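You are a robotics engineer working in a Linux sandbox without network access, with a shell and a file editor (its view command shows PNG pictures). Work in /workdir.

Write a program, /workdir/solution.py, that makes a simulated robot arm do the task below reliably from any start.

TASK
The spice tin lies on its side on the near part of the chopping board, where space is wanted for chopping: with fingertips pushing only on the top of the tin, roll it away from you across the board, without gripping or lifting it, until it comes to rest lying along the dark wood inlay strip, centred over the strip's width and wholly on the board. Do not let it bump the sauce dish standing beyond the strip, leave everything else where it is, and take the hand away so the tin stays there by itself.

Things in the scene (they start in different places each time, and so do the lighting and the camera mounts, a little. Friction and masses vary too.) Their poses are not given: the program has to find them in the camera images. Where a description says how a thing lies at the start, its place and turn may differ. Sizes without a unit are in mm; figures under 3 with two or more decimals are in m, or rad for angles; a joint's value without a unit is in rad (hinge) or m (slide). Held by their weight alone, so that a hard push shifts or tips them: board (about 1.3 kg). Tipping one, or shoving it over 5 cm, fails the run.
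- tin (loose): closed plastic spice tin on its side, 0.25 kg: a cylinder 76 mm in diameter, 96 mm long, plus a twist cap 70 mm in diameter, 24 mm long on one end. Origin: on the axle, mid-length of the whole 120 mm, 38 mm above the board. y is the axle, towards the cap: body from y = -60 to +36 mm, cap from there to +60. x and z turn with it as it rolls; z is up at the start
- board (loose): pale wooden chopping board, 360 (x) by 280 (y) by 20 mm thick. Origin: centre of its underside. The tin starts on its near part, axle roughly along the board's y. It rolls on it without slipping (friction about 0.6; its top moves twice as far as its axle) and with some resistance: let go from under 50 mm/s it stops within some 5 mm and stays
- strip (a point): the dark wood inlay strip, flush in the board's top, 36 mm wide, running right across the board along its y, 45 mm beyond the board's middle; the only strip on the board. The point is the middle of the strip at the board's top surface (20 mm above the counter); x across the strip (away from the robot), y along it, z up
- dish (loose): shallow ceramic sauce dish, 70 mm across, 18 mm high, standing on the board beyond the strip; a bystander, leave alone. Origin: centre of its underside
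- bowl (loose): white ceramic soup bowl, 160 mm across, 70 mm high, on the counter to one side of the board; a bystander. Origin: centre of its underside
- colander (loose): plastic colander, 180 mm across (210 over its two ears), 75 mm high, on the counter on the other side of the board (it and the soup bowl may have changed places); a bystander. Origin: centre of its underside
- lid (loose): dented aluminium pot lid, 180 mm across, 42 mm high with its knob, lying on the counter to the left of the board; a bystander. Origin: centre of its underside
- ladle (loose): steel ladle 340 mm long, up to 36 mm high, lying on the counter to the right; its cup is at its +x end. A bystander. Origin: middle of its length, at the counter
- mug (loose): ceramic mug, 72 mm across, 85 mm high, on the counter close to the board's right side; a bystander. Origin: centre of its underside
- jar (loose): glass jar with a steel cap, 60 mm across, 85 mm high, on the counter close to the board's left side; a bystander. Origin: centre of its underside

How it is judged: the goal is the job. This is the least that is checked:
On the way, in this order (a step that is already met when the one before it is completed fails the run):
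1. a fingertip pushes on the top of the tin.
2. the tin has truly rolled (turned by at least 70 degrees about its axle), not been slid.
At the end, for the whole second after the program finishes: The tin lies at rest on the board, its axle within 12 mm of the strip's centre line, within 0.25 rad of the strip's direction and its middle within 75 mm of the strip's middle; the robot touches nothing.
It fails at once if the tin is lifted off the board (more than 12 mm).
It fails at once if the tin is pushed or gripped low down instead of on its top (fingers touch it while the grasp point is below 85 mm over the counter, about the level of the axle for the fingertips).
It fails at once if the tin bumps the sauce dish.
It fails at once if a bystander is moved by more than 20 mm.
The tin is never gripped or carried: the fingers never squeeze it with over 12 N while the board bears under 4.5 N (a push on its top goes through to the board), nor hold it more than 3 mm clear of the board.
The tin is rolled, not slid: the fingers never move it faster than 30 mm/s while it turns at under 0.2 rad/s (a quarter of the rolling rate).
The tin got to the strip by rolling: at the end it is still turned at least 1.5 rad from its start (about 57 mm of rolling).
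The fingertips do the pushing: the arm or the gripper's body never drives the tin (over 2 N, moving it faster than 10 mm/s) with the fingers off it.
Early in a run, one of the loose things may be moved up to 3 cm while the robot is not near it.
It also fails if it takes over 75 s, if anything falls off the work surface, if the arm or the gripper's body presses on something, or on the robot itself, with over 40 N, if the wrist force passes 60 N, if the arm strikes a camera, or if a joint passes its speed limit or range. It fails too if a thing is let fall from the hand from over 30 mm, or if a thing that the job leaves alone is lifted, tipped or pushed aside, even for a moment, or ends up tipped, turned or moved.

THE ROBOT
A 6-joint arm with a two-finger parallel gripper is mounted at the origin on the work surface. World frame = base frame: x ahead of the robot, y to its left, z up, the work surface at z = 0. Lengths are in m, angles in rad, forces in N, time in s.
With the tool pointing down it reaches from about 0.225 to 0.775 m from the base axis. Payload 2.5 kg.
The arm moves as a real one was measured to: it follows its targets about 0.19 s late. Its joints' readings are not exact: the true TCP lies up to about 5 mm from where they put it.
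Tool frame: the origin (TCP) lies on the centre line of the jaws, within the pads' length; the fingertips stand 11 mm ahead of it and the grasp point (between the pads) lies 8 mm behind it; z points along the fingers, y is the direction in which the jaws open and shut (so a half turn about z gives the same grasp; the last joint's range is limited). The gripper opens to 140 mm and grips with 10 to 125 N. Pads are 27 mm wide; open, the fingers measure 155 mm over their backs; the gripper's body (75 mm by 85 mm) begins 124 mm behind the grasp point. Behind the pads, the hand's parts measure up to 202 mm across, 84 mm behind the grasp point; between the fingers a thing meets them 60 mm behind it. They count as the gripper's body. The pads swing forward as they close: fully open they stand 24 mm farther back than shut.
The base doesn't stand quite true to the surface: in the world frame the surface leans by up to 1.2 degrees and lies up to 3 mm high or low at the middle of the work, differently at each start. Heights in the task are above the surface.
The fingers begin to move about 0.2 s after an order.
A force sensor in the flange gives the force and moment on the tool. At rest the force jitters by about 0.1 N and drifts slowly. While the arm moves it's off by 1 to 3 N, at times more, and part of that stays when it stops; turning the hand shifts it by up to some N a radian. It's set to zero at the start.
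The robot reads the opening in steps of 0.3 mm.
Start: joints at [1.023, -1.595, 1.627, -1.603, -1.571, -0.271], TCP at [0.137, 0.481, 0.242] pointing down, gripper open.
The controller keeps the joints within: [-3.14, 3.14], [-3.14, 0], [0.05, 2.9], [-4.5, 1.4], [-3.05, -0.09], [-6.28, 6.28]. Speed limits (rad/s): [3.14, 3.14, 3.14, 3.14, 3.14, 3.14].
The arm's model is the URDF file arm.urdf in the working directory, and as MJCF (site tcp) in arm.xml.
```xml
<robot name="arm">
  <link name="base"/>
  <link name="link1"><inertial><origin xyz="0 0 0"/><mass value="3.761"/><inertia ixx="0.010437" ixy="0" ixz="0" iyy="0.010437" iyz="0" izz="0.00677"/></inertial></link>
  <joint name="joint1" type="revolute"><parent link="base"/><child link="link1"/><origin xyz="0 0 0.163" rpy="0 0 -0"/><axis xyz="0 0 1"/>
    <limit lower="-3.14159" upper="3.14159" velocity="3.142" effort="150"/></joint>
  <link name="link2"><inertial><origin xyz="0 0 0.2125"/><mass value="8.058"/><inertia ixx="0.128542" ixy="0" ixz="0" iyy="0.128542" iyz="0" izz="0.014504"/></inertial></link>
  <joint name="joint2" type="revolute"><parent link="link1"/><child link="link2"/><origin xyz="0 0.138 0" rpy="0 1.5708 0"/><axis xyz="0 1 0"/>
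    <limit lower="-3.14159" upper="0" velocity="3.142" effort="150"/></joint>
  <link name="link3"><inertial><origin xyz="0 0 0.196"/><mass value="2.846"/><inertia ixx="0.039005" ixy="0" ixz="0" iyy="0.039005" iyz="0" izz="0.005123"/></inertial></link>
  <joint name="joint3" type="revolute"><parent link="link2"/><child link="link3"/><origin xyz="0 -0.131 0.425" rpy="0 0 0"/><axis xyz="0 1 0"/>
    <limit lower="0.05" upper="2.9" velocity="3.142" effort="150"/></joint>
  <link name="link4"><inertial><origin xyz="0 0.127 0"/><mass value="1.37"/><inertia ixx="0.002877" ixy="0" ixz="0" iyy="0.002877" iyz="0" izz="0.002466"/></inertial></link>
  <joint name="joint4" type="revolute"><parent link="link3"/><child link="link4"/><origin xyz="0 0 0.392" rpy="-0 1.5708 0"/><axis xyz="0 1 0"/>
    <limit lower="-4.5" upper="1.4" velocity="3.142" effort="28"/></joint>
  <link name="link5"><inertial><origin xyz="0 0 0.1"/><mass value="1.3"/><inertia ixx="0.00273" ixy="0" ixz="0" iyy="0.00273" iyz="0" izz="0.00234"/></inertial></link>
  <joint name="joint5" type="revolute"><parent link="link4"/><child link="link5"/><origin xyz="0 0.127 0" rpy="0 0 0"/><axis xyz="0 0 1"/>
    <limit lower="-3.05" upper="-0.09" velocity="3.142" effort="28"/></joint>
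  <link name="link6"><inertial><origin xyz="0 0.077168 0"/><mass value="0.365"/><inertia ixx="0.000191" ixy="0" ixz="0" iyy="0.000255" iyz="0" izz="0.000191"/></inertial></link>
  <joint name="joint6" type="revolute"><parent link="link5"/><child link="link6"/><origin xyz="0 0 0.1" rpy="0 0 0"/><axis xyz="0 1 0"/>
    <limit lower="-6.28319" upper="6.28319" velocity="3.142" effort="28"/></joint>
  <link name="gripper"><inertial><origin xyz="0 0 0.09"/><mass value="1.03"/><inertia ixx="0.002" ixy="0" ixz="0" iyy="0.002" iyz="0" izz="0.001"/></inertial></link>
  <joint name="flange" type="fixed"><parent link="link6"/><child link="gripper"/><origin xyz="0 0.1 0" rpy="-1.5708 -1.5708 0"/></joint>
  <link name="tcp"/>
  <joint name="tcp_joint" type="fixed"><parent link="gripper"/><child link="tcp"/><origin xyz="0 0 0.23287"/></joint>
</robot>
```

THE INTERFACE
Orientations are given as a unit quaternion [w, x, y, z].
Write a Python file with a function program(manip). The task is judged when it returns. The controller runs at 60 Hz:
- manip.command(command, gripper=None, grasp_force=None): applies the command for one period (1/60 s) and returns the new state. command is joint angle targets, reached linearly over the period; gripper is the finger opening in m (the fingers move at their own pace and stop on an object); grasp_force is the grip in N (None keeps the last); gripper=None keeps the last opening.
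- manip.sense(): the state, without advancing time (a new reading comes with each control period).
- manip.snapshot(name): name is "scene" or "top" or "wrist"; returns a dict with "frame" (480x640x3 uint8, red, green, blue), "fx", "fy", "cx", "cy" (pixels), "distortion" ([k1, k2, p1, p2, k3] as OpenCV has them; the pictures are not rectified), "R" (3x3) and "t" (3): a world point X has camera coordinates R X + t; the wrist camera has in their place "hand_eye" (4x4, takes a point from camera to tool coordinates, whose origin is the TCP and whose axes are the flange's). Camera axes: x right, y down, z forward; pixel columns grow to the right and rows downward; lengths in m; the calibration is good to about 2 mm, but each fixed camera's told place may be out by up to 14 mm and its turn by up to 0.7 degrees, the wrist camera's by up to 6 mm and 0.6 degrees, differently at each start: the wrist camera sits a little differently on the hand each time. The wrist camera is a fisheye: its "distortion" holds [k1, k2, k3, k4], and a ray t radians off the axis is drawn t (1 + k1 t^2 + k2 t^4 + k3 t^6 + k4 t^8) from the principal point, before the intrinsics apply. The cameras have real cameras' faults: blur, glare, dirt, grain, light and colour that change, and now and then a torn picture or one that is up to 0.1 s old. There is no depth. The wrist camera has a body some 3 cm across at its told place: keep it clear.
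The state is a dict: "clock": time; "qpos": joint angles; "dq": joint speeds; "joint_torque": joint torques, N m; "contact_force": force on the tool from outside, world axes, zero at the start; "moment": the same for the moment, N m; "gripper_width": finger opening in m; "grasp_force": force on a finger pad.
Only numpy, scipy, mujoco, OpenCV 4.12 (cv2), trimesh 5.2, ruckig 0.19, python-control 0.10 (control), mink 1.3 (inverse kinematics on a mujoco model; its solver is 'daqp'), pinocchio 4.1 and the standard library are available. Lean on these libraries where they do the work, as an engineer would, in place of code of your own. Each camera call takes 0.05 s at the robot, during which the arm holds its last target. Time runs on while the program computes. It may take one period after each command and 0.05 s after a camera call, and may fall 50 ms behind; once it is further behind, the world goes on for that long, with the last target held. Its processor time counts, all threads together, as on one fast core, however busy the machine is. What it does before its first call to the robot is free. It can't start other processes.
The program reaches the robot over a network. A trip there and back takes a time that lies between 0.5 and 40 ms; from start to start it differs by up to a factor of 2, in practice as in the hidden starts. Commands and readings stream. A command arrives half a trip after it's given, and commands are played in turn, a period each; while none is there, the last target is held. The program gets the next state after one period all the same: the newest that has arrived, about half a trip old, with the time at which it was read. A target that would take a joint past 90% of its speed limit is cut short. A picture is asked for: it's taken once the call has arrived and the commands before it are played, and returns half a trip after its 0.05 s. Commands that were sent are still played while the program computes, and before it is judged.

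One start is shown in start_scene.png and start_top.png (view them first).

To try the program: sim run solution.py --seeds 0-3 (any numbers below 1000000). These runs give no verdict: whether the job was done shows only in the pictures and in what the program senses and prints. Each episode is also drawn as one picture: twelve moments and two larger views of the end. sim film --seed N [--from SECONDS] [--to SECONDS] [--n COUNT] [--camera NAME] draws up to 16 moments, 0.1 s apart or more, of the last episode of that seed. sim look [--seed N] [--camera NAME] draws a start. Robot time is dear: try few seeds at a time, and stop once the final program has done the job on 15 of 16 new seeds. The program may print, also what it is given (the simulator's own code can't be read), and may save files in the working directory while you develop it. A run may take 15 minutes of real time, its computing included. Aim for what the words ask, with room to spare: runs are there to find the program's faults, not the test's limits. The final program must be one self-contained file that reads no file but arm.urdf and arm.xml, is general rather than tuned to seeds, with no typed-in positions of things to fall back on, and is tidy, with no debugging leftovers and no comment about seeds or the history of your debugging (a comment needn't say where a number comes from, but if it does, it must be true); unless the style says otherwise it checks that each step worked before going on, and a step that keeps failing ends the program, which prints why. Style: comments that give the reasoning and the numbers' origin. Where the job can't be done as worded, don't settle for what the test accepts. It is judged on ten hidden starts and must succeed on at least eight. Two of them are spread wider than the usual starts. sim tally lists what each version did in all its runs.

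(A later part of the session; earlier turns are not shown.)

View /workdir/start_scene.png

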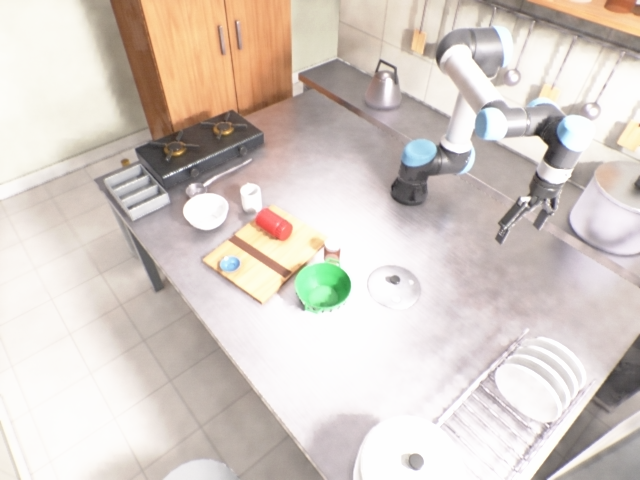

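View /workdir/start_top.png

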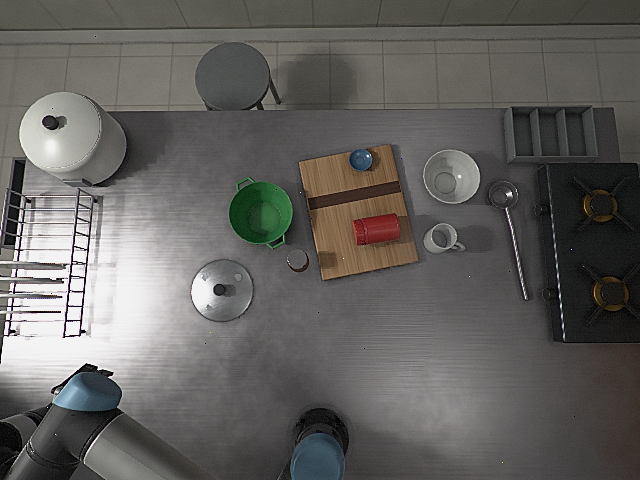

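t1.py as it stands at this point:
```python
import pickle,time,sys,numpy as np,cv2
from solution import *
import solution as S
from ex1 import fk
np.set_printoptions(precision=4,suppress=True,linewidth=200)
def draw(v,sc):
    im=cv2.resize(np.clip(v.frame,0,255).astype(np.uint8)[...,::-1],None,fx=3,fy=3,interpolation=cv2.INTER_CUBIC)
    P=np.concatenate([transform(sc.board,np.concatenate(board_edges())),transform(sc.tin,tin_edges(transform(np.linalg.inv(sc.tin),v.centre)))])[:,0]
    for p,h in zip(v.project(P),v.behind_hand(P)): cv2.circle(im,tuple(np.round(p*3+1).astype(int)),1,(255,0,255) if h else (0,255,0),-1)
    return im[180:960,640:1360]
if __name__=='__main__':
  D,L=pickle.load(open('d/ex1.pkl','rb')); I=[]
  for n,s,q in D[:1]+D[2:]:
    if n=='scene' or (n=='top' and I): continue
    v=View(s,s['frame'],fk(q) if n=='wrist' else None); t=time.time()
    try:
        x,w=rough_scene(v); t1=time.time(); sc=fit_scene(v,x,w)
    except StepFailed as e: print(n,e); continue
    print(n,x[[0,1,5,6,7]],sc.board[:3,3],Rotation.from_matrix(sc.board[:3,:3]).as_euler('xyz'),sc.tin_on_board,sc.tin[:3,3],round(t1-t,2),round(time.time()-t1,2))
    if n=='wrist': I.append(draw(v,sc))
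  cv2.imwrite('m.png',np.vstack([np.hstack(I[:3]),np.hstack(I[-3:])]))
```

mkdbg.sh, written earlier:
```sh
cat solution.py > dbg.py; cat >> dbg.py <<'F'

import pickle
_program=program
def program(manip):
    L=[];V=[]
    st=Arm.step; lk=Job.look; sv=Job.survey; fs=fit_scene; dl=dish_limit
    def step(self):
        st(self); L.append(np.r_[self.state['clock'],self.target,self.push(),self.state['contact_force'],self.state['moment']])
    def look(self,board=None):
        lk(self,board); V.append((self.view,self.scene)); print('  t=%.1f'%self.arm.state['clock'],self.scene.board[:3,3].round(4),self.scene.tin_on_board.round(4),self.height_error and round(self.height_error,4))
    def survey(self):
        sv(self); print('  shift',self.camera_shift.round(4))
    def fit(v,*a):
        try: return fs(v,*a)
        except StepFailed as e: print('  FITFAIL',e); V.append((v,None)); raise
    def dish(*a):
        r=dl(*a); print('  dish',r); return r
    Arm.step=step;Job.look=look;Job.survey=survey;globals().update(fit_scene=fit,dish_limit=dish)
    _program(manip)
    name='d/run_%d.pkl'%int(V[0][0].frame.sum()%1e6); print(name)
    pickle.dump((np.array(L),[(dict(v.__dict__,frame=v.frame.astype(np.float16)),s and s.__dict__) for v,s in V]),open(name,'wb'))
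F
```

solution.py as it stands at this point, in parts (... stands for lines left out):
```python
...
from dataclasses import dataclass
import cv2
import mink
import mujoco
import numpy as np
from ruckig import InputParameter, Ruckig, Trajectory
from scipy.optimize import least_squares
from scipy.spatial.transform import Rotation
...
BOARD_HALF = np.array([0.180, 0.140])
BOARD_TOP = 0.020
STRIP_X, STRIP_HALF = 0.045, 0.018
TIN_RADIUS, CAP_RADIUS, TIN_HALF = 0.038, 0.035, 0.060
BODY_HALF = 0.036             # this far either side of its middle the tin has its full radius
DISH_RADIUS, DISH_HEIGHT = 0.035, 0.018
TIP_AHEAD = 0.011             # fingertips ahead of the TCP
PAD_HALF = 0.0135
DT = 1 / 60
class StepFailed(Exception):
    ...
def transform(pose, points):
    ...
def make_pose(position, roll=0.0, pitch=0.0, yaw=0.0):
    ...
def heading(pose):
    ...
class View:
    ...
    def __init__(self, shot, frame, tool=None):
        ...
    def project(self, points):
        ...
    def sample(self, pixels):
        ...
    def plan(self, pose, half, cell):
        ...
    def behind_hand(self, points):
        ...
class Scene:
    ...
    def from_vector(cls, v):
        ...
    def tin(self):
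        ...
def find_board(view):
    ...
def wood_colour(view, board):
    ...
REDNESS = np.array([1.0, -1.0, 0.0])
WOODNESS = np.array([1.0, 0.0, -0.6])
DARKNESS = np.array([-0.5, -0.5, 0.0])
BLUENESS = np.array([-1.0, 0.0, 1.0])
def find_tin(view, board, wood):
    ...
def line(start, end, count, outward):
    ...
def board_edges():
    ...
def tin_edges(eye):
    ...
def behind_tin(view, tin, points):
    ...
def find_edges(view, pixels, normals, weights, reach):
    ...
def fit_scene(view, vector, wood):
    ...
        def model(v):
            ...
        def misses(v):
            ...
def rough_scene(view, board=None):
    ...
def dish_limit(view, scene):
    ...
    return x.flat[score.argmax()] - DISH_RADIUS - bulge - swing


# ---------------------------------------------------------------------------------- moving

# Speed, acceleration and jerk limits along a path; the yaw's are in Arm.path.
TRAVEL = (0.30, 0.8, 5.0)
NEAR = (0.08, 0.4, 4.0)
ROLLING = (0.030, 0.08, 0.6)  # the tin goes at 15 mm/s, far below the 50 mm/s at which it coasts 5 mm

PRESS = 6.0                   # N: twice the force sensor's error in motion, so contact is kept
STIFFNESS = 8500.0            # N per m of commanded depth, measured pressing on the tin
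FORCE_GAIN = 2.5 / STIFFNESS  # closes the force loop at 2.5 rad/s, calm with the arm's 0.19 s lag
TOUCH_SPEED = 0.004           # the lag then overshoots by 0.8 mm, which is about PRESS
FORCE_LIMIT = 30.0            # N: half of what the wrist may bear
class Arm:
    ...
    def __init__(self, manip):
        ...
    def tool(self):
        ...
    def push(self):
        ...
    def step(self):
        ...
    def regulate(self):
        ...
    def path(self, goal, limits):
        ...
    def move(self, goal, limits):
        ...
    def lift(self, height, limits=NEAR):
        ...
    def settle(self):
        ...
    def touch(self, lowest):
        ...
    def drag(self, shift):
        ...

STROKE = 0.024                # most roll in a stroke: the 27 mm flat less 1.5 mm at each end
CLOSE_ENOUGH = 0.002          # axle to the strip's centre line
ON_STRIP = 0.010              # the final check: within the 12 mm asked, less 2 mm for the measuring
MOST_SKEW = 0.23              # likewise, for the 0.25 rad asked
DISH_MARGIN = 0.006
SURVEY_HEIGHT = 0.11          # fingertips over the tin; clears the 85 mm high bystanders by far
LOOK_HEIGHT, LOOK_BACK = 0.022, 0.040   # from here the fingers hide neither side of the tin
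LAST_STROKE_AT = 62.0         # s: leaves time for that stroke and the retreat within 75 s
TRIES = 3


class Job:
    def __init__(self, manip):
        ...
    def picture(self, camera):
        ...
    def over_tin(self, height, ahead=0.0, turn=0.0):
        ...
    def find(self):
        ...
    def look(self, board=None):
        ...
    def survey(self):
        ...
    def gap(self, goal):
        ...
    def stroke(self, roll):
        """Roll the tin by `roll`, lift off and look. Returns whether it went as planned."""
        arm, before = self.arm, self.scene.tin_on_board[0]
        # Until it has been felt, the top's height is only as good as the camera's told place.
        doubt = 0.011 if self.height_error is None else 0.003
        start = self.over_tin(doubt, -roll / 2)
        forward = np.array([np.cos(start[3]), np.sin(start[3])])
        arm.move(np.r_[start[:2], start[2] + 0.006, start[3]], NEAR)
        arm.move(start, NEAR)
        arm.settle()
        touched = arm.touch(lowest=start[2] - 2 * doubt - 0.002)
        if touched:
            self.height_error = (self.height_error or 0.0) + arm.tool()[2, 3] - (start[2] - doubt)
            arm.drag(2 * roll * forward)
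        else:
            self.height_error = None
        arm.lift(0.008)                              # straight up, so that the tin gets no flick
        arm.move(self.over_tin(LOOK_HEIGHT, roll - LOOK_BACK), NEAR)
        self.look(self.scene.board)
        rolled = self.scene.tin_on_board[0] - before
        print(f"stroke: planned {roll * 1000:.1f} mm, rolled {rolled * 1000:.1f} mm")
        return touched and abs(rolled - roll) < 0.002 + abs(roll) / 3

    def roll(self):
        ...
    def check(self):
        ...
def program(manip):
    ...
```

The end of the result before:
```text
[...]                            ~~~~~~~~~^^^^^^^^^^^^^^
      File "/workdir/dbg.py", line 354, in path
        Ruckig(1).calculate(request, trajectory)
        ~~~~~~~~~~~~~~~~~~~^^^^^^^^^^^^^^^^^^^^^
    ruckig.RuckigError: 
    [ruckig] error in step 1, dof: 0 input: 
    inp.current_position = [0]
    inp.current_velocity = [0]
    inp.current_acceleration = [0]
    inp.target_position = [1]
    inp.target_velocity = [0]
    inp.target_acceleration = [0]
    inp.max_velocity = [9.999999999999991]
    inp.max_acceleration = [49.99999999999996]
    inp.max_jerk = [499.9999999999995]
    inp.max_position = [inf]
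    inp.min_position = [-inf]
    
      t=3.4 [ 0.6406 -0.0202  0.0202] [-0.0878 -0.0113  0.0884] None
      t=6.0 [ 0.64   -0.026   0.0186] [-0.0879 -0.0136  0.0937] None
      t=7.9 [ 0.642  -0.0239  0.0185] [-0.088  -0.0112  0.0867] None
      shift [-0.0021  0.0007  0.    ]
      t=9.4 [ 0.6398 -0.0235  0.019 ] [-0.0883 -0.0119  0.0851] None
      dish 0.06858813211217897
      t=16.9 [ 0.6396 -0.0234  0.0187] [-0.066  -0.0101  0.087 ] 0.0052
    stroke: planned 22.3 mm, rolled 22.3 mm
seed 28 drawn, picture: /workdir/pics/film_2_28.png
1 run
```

```bash
cd /workdir; sed -i 's/^NEAR = (0.08, 0.4, 4.0)/NEAR = (0.08, 0.4, 4.7)/' solution.py; cat > t3.py <<'E'
from solution import *
a=Arm.__new__(Arm); r=np.random.default_rng(0); bad=0;n=0
for i in range(6000):
    a.target=r.normal(size=4)*.4
    for lim,sp in [(NEAR,[0,0,.008,0]),(NEAR,[0,0,-.006,0]),(NEAR,[0,0,.04,0]),(NEAR,[0,.02*r.integers(1,4),.02,0]),(NEAR,r.normal(size=4)*.02),(TRAVEL,r.normal(size=4)*[.1,.1,.1,1]),(ROLLING,np.r_[r.normal(size=2)*.02,0,0]),(NEAR,[0,0,0,0])]:
        n+=1
        try: p=a.path(a.target+sp,lim); assert np.allclose(p[-1],a.target+sp)
        except Exception as e: bad+=1; print(lim,sp)
print(bad,n)
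E
python3 t3.py | tail -3; sh mkdbg.sh;  sim run dbg.py --seeds 28
```

```text
0 48000
seed 28: ran (53.73 s, 0.55 s of it while the program computed)
  peaks (forces smoothed over 0.04 s; joint_speed as a share of its limit): {'wrist_N': 8.67, 'joint_speed': 0.5}
  printed:
      t=3.3 [ 0.6406 -0.0203  0.0202] [-0.0878 -0.0111  0.0841] None
      t=5.9 [ 0.6399 -0.026   0.0187] [-0.0879 -0.0135  0.0914] None
      t=7.9 [ 0.642  -0.0239  0.0186] [-0.0881 -0.0114  0.0892] None
      shift [-0.002   0.0007  0.    ]
      t=9.3 [ 0.6398 -0.0235  0.019 ] [-0.0883 -0.0121  0.0876] None
      dish 0.06843817273208995
      t=16.7 [ 0.6396 -0.0234  0.0188] [-0.0659 -0.0103  0.0912] 0.0052
    stroke: planned 22.3 mm, rolled 22.4 mm
      t=23.5 [ 0.6393 -0.0233  0.0182] [-0.0437 -0.0083  0.0889] 0.0053
    stroke: planned 22.3 mm, rolled 22.2 mm
      t=30.1 [ 0.639  -0.0232  0.0186] [-0.0208 -0.0059  0.0894] 0.0059
    stroke: planned 22.3 mm, rolled 22.9 mm
      t=37.0 [ 0.6388 -0.0231  0.0188] [ 0.0014 -0.0039  0.0896] 0.0053
    stroke: planned 22.0 mm, rolled 22.2 mm
      t=43.9 [ 0.6385 -0.0229  0.0185] [ 0.0234 -0.0021  0.0893] 0.005
    stroke: planned 21.9 mm, rolled 22.0 mm
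      t=50.6 [ 0.6383 -0.0225  0.0183] [ 0.0451 -0.0006  0.0912] 0.0053
    stroke: planned 21.7 mm, rolled 21.7 mm
      t=52.1 [ 0.6386 -0.0229  0.0174] [ 0.0455 -0.0005  0.0875] 0.0053
    done: the tin lies +0.5 mm from the strip's centre line, -0 mm along it, skewed +0.087 rad
    d/run_999392.pkl
seed 28 drawn, picture: /workdir/pics/film_3_28.png
1 run
```

View /workdir/pics/film_3_28.png

```bash
cd /workdir; cat > pl.py <<'E'
import sys,pickle,matplotlib; matplotlib.use('Agg'); import matplotlib.pyplot as P
from t1 import *
L,V=pickle.load(open(sys.argv[1],'rb'))
f,a=P.subplots(3,1,figsize=(18,9),sharex=True)
a[0].plot(L[:,0],L[:,5]);a[0].grid();a[1].plot(L[:,0],L[:,3]*1e3);a[1].set_ylim(L[:,3].min()*1e3-1,L[:,3].min()*1e3+14);a[1].grid();a[2].plot(L[:,0],L[:,9:11]/.244);a[2].grid();P.tight_layout();P.savefig('p.png')
I=[]
for v,s in V[:3]+V[-3:]:
    w=View.__new__(View); w.__dict__=dict(v,frame=v['frame'].astype(np.float32)); I.append(draw(w,Scene(**s)))
cv2.imwrite('m.png',np.vstack([np.hstack(I[:3]),np.hstack(I[-3:])]))
E
python3 pl.py d/run_999392.pkl
```

View /workdir/p.png

View /workdir/m.png

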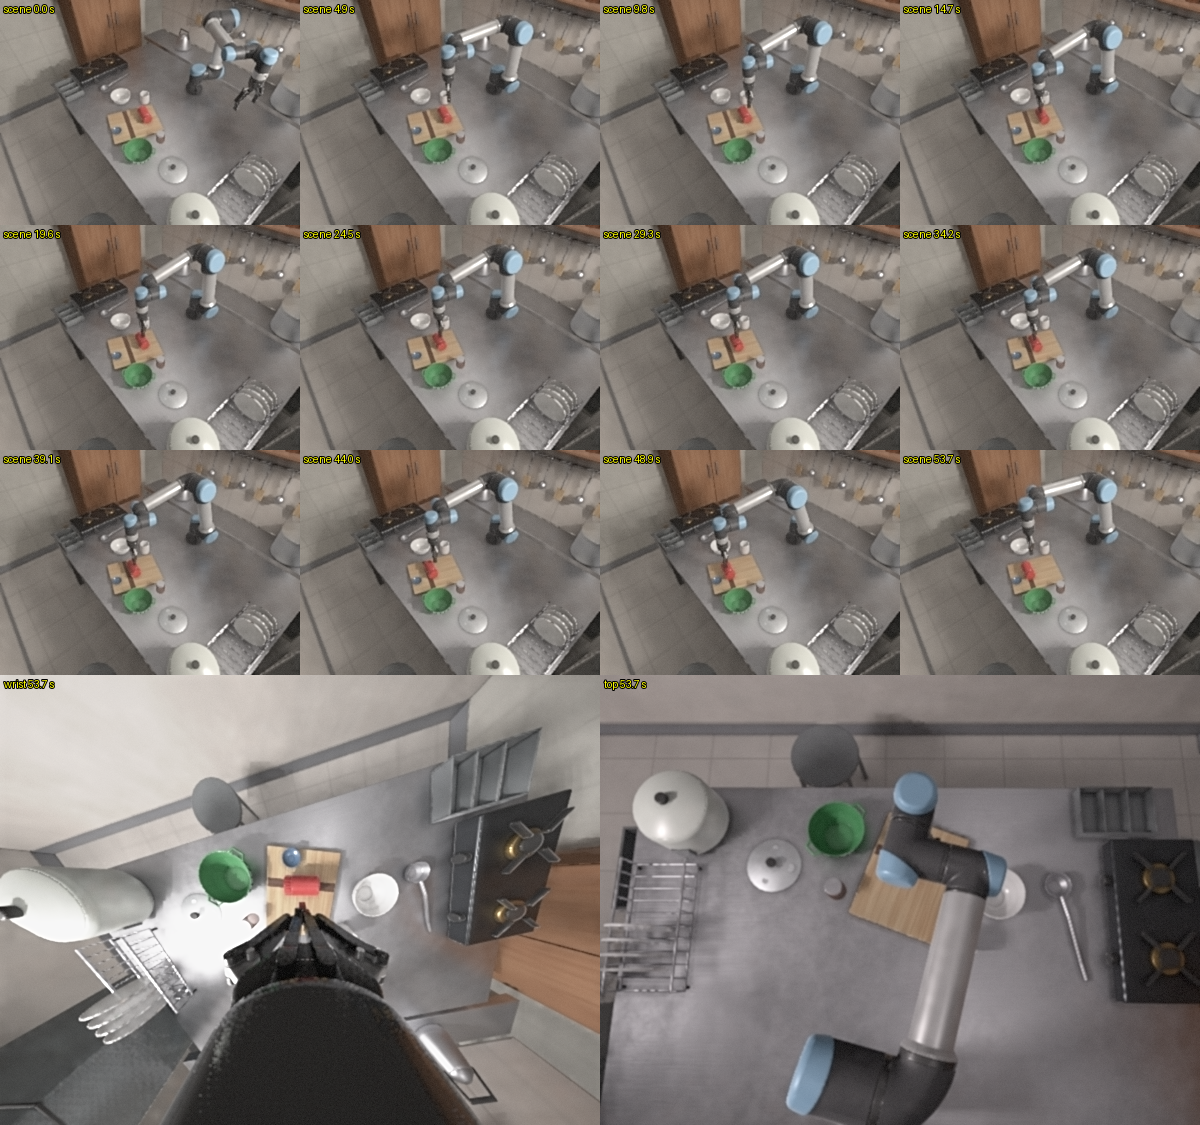

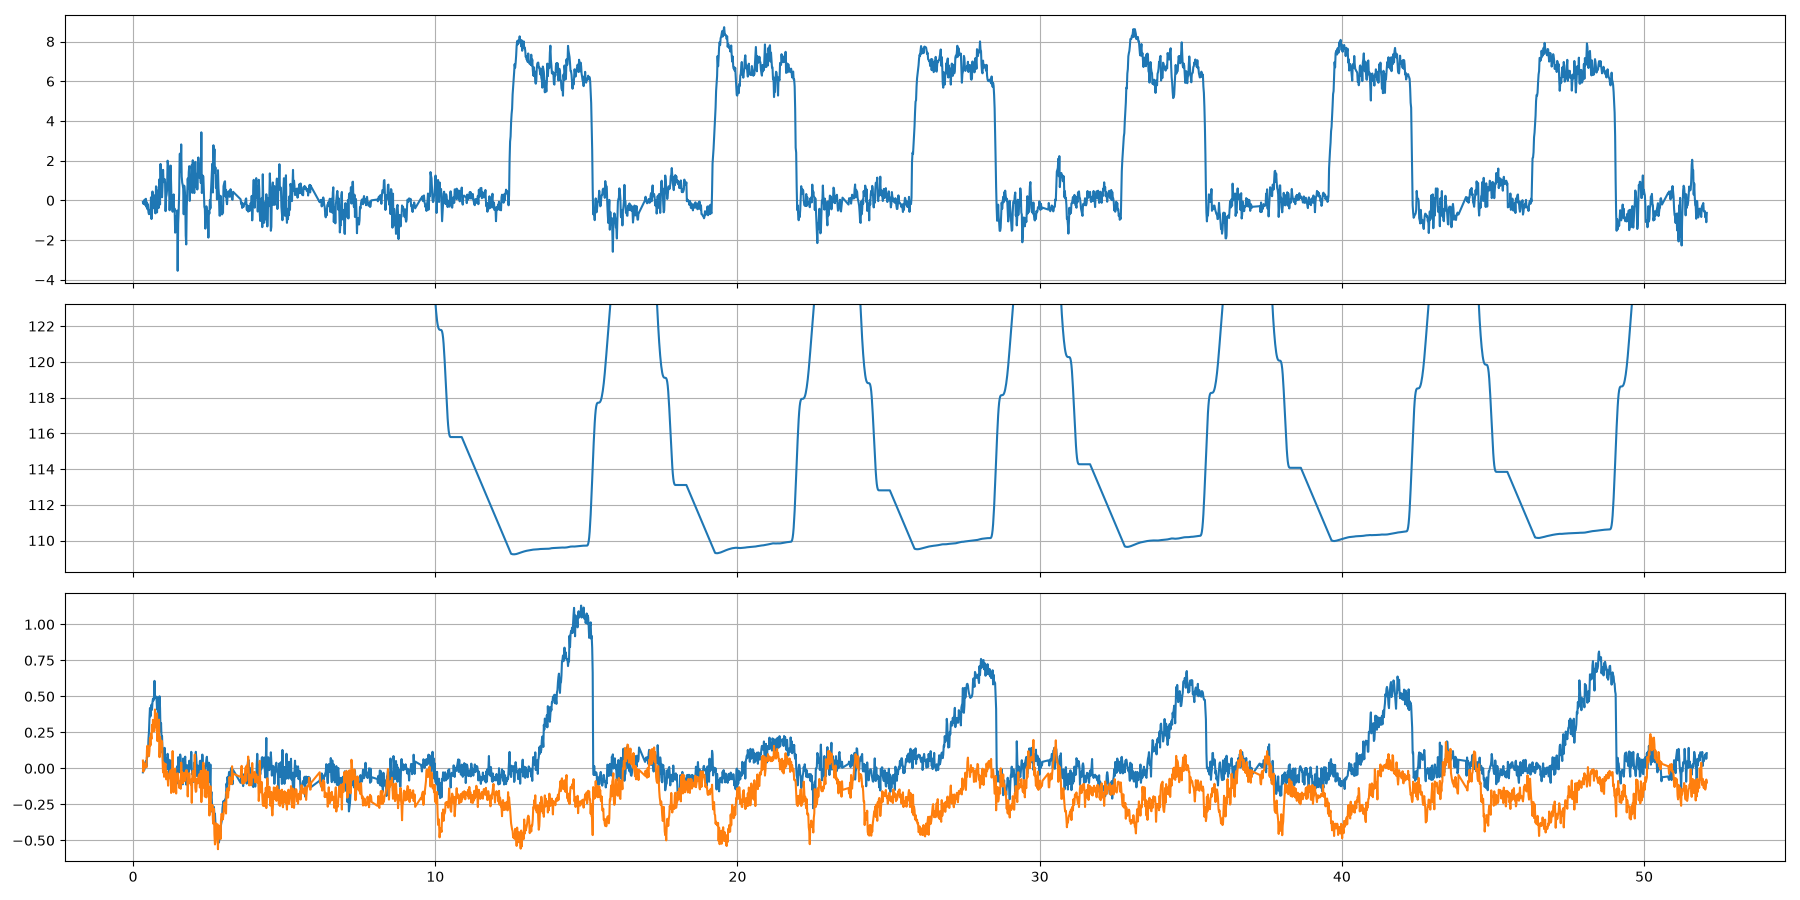

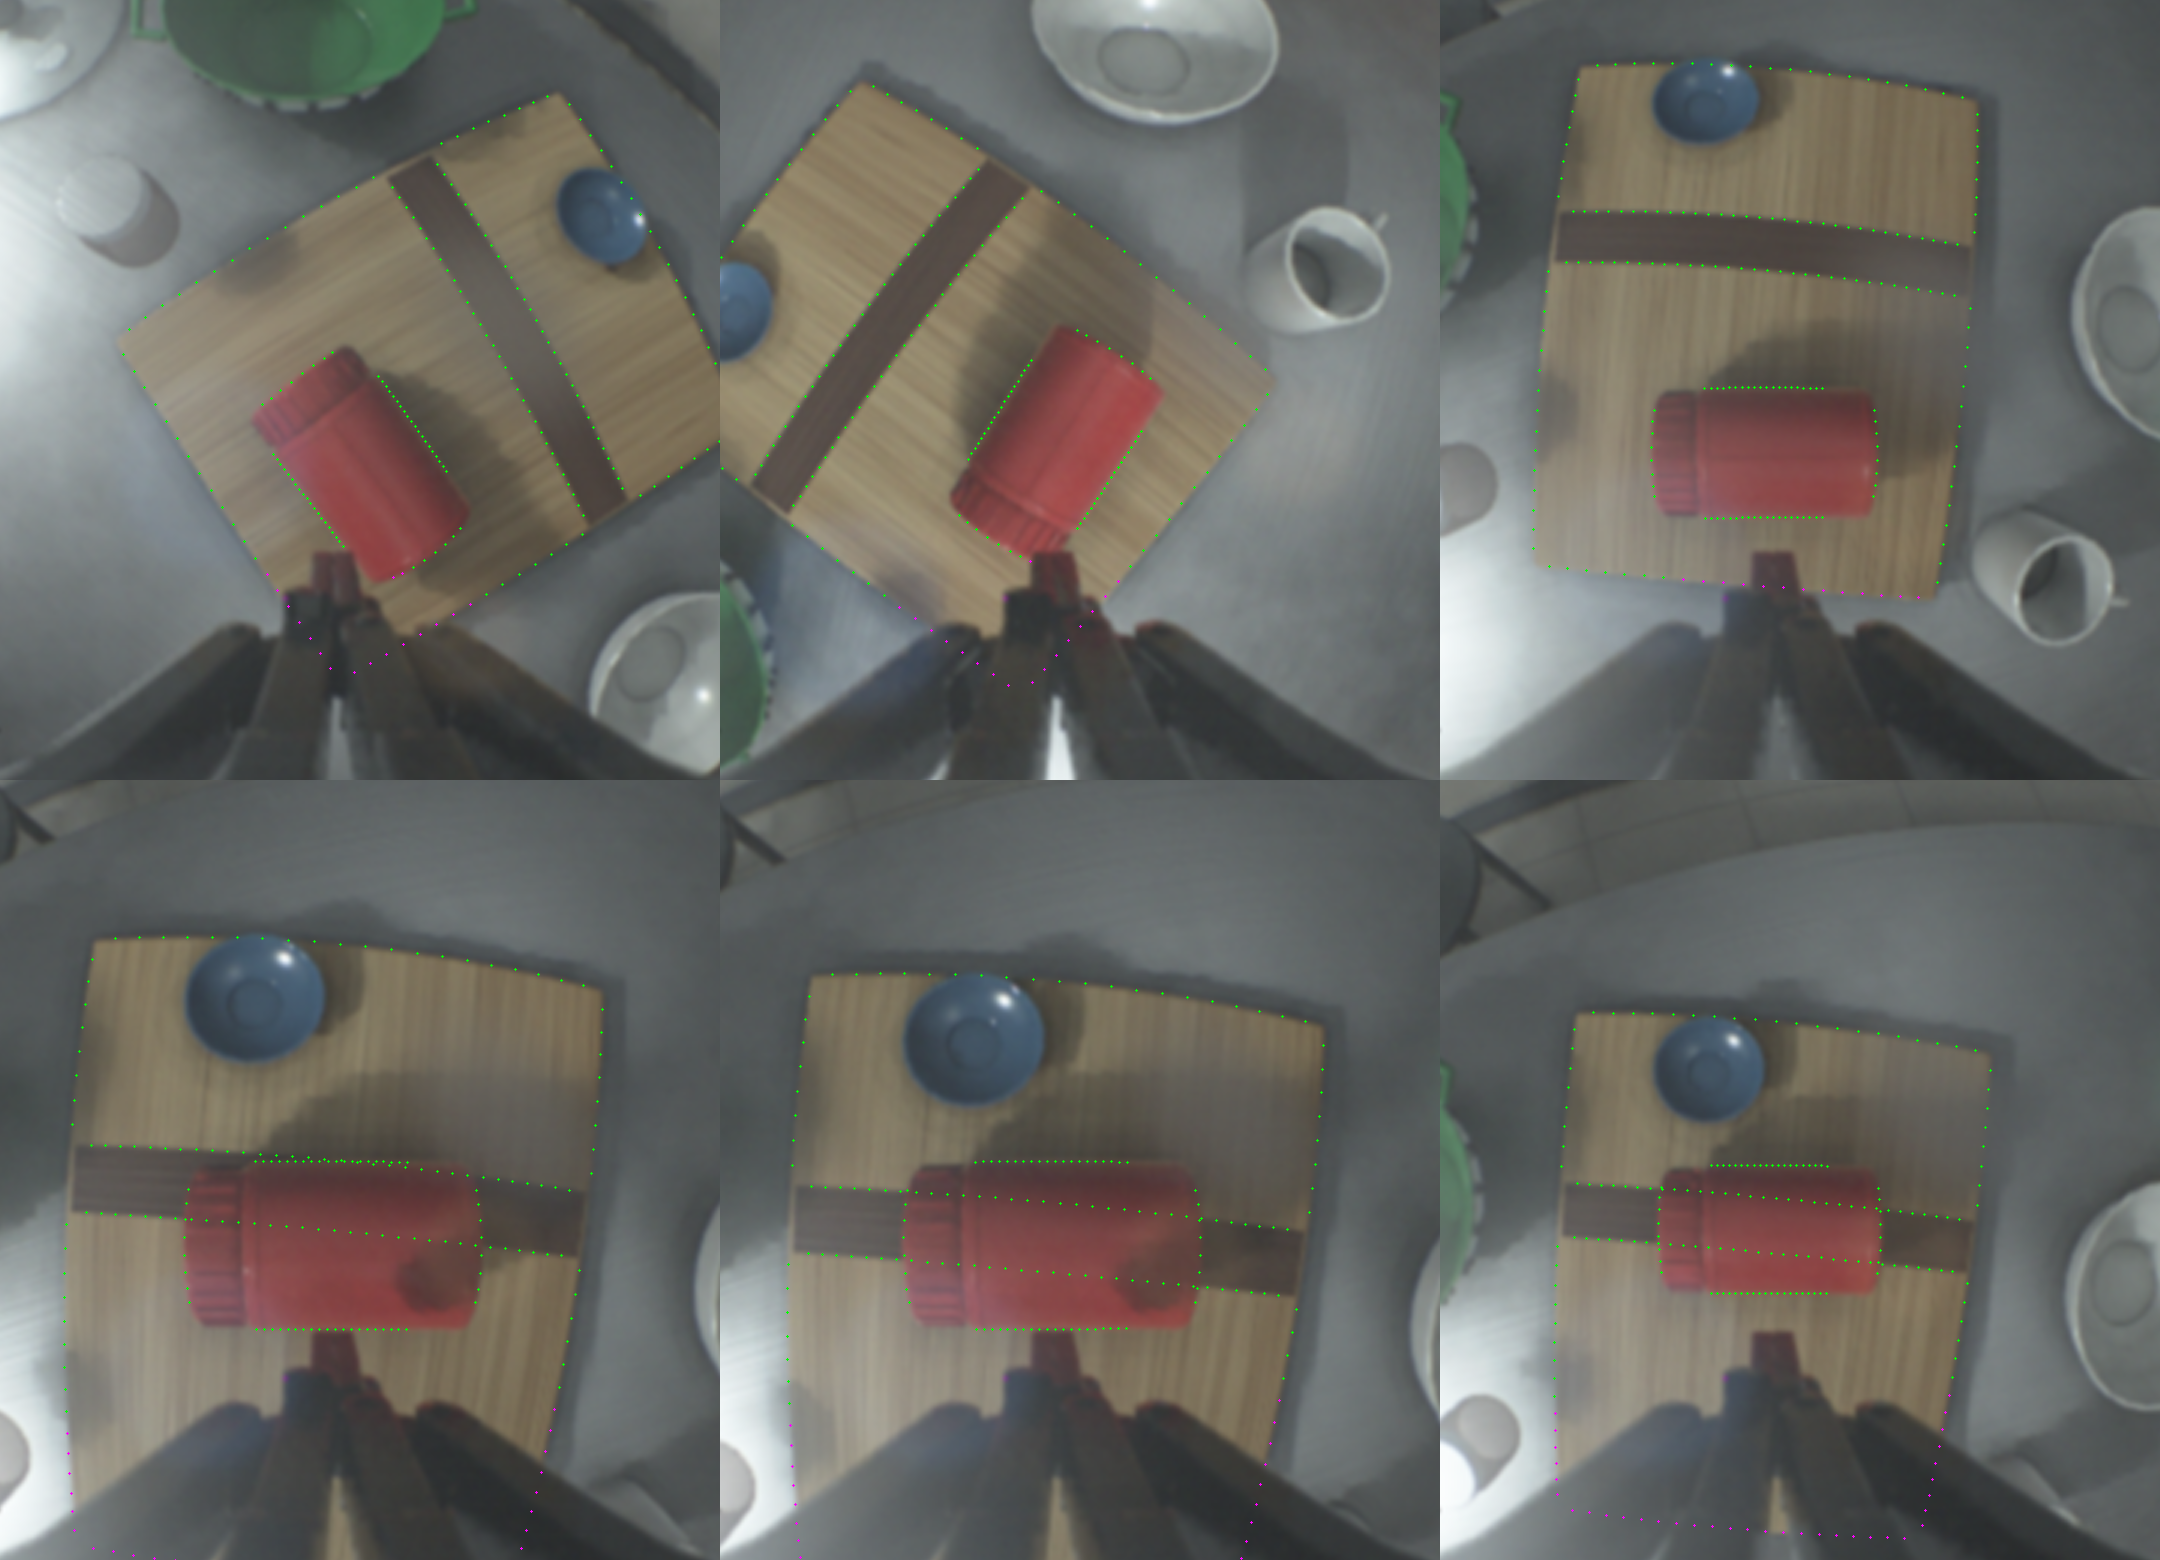

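```bash
cd /workdir; sed -i 's/= 0.022, 0.040 /= 0.022, 0.048 /; s/doubt = 0.011 if/doubt = 0.013 if/' solution.py; sh mkdbg.sh; sim run dbg.py --seeds 38-39; sim run dbg.py --seeds 11;  sim run dbg.py --seeds 25
```

```text
seed 38: ran (36.33 s, 0.32 s of it while the program computed)
  peaks (forces smoothed over 0.04 s; joint_speed as a share of its limit): {'wrist_N': 8.27, 'joint_speed': 0.5}
  printed:
      t=3.8 [ 0.6738 -0.0449  0.0207] [-0.0255 -0.0326 -0.0019] None
      t=6.4 [ 0.6692 -0.0377  0.0198] [-0.0254 -0.0329 -0.0012] None
      t=8.3 [ 0.6697 -0.0428  0.0201] [-0.0258 -0.0326 -0.0026] None
      shift [ 0.0045 -0.0024  0.    ]
      t=9.8 [ 0.6744 -0.0397  0.0204] [-0.0253 -0.0335  0.0021] None
      dish 0.07356329915790041
      t=19.0 [ 0.6742 -0.0398  0.0206] [-0.0019 -0.033  -0.0004] 0.0016
    stroke: planned 23.4 mm, rolled 23.5 mm
      t=26.1 [ 0.6738 -0.0394  0.0209] [ 0.0222 -0.0335  0.0043] 0.0018
    stroke: planned 23.4 mm, rolled 24.1 mm
      t=33.2 [ 0.6735 -0.0394  0.0214] [ 0.0448 -0.0332 -0.0026] 0.0015
    stroke: planned 22.8 mm, rolled 22.6 mm
      t=34.7 [ 0.6732 -0.0398  0.0207] [ 0.0449 -0.0318 -0.0041] 0.0015
    done: the tin lies -0.1 mm from the strip's centre line, -32 mm along it, skewed -0.004 rad
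    d/run_986080.pkl
seed 39: ran (42.45 s, 0.43 s of it while the program computed)
  peaks (forces smoothed over 0.04 s; joint_speed as a share of its limit): {'wrist_N': 8.72, 'joint_speed': 0.51}
  printed:
      t=3.6 [ 0.5789 -0.0988  0.0167] [-0.0506  0.0204 -0.0571] None
      t=6.4 [ 0.5735 -0.0974  0.0162] [-0.0508  0.0196 -0.0574] None
      t=8.3 [ 0.5761 -0.0995  0.0153] [-0.051   0.0192 -0.0569] None
      shift [ 0.0001 -0.0032  0.    ]
      t=9.8 [ 0.5774 -0.0968  0.0161] [-0.0507  0.0196 -0.0552] None
      dish 0.07337918418935874
      t=18.4 [ 0.5772 -0.0969  0.0164] [-0.0266  0.0182 -0.0536] 0.0038
    stroke: planned 24.0 mm, rolled 24.0 mm
      t=25.4 [ 0.5768 -0.0971  0.0171] [-0.002   0.0174 -0.0556] 0.0037
    stroke: planned 23.9 mm, rolled 24.6 mm
      t=32.6 [ 0.5765 -0.0968  0.0166] [ 0.0216  0.0158 -0.0572] 0.0031
    stroke: planned 23.6 mm, rolled 23.6 mm
      t=39.5 [ 0.5762 -0.097   0.0168] [ 0.0451  0.0149 -0.0575] 0.0038
    stroke: planned 23.5 mm, rolled 23.6 mm
      t=41.0 [ 0.5757 -0.0962  0.0158] [ 0.0452  0.0142 -0.0504] 0.0038
    done: the tin lies +0.2 mm from the strip's centre line, +14 mm along it, skewed -0.050 rad
    d/run_534928.pkl
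seed 38 drawn, picture: /workdir/pics/film_5_38.png
seed 39 drawn, picture: /workdir/pics/film_5_39.png
2 run
seed 11: ran (56.08 s, 0.79 s of it while the program computed)
  peaks (forces smoothed over 0.04 s; joint_speed as a share of its limit): {'wrist_N': 10.17, 'joint_speed': 0.52}
  printed:
      t=3.0 [ 0.4891 -0.0185  0.0128] [-0.0796  0.0299 -0.072 ] None
      t=5.8 [ 0.4847 -0.005   0.0112] [-0.0817  0.0298 -0.0838] None
      t=7.8 [ 0.483  -0.0127  0.0112] [-0.0822  0.0297 -0.0754] None
      shift [ 0.0063 -0.0046  0.    ]
      t=9.4 [ 0.4917 -0.0107  0.0114] [-0.0815  0.0293 -0.0742] None
      dish 0.07223906876156215
      t=17.8 [ 0.4915 -0.0107  0.0113] [-0.0592  0.0278 -0.0716] 0.0054
    stroke: planned 21.1 mm, rolled 22.3 mm
      t=25.1 [ 0.4913 -0.0107  0.0113] [-0.0382  0.0264 -0.069 ] 0.0057
    stroke: planned 20.9 mm, rolled 21.1 mm
      t=31.9 [ 0.4911 -0.0103  0.0117] [-0.0169  0.0246 -0.0685] 0.0056
    stroke: planned 20.8 mm, rolled 21.2 mm
      t=38.8 [ 0.491  -0.0102  0.0116] [ 0.0037  0.0229 -0.067 ] 0.0053
    stroke: planned 20.7 mm, rolled 20.6 mm
      t=45.6 [ 0.4907 -0.0103  0.0118] [ 0.0246  0.022  -0.0704] 0.0056
    stroke: planned 20.7 mm, rolled 21.0 mm
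      t=52.8 [ 0.4906 -0.0101  0.0118] [ 0.0451  0.0204 -0.0744] 0.0054
    stroke: planned 20.4 mm, rolled 20.5 mm
      t=54.4 [ 0.4898 -0.0104  0.0114] [ 0.0452  0.0202 -0.0705] 0.0054
    done: the tin lies +0.2 mm from the strip's centre line, +20 mm along it, skewed -0.071 rad
    d/run_417664.pkl
seed 11 drawn, picture: /workdir/pics/film_6_11.png
1 run
seed 25: ran (56.8 s, 0.32 s of it while the program computed)
  peaks (forces smoothed over 0.04 s; joint_speed as a share of its limit): {'wrist_N': 8.99, 'joint_speed': 0.51}
  printed:
      t=3.9 [ 0.6279 -0.2054  0.0174] [-0.0908 -0.0215  0.0561] None
      t=6.5 [ 0.6356 -0.2016  0.0176] [-0.0909 -0.0222  0.0587] None
      t=8.5 [ 0.6308 -0.2019  0.0172] [-0.0908 -0.0211  0.0616] None
      shift [0.0033 0.0039 0.    ]
      t=10.1 [ 0.634  -0.2065  0.0175] [-0.0912 -0.0214  0.0569] None
      dish 0.06727805289002055
      t=18.9 [ 0.6338 -0.2065  0.0173] [-0.0683 -0.0205  0.0582] 0.0027
    stroke: planned 22.7 mm, rolled 22.9 mm
      t=25.9 [ 0.6335 -0.2064  0.0171] [-0.0453 -0.0196  0.0586] 0.0028
    stroke: planned 22.7 mm, rolled 23.0 mm
      t=32.8 [ 0.6333 -0.2063  0.0172] [-0.0224 -0.0185  0.0595] 0.0029
    stroke: planned 22.6 mm, rolled 22.9 mm
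      t=39.9 [ 0.633  -0.2063  0.0171] [ 0.0004 -0.0172  0.0609] 0.0027
    stroke: planned 22.5 mm, rolled 22.8 mm
      t=46.9 [ 0.6327 -0.2064  0.0172] [ 0.0229 -0.0158  0.0586] 0.0028
    stroke: planned 22.3 mm, rolled 22.5 mm
      t=53.8 [ 0.6325 -0.2065  0.017 ] [ 0.0453 -0.0144  0.0627] 0.0028
    stroke: planned 22.1 mm, rolled 22.3 mm
      t=55.3 [ 0.6327 -0.2059  0.0165] [ 0.0453 -0.014   0.0582] 0.0028
    done: the tin lies +0.3 mm from the strip's centre line, -14 mm along it, skewed +0.058 rad
    d/run_525008.pkl
seed 25 drawn, picture: /workdir/pics/film_7_25.png
1 run
```

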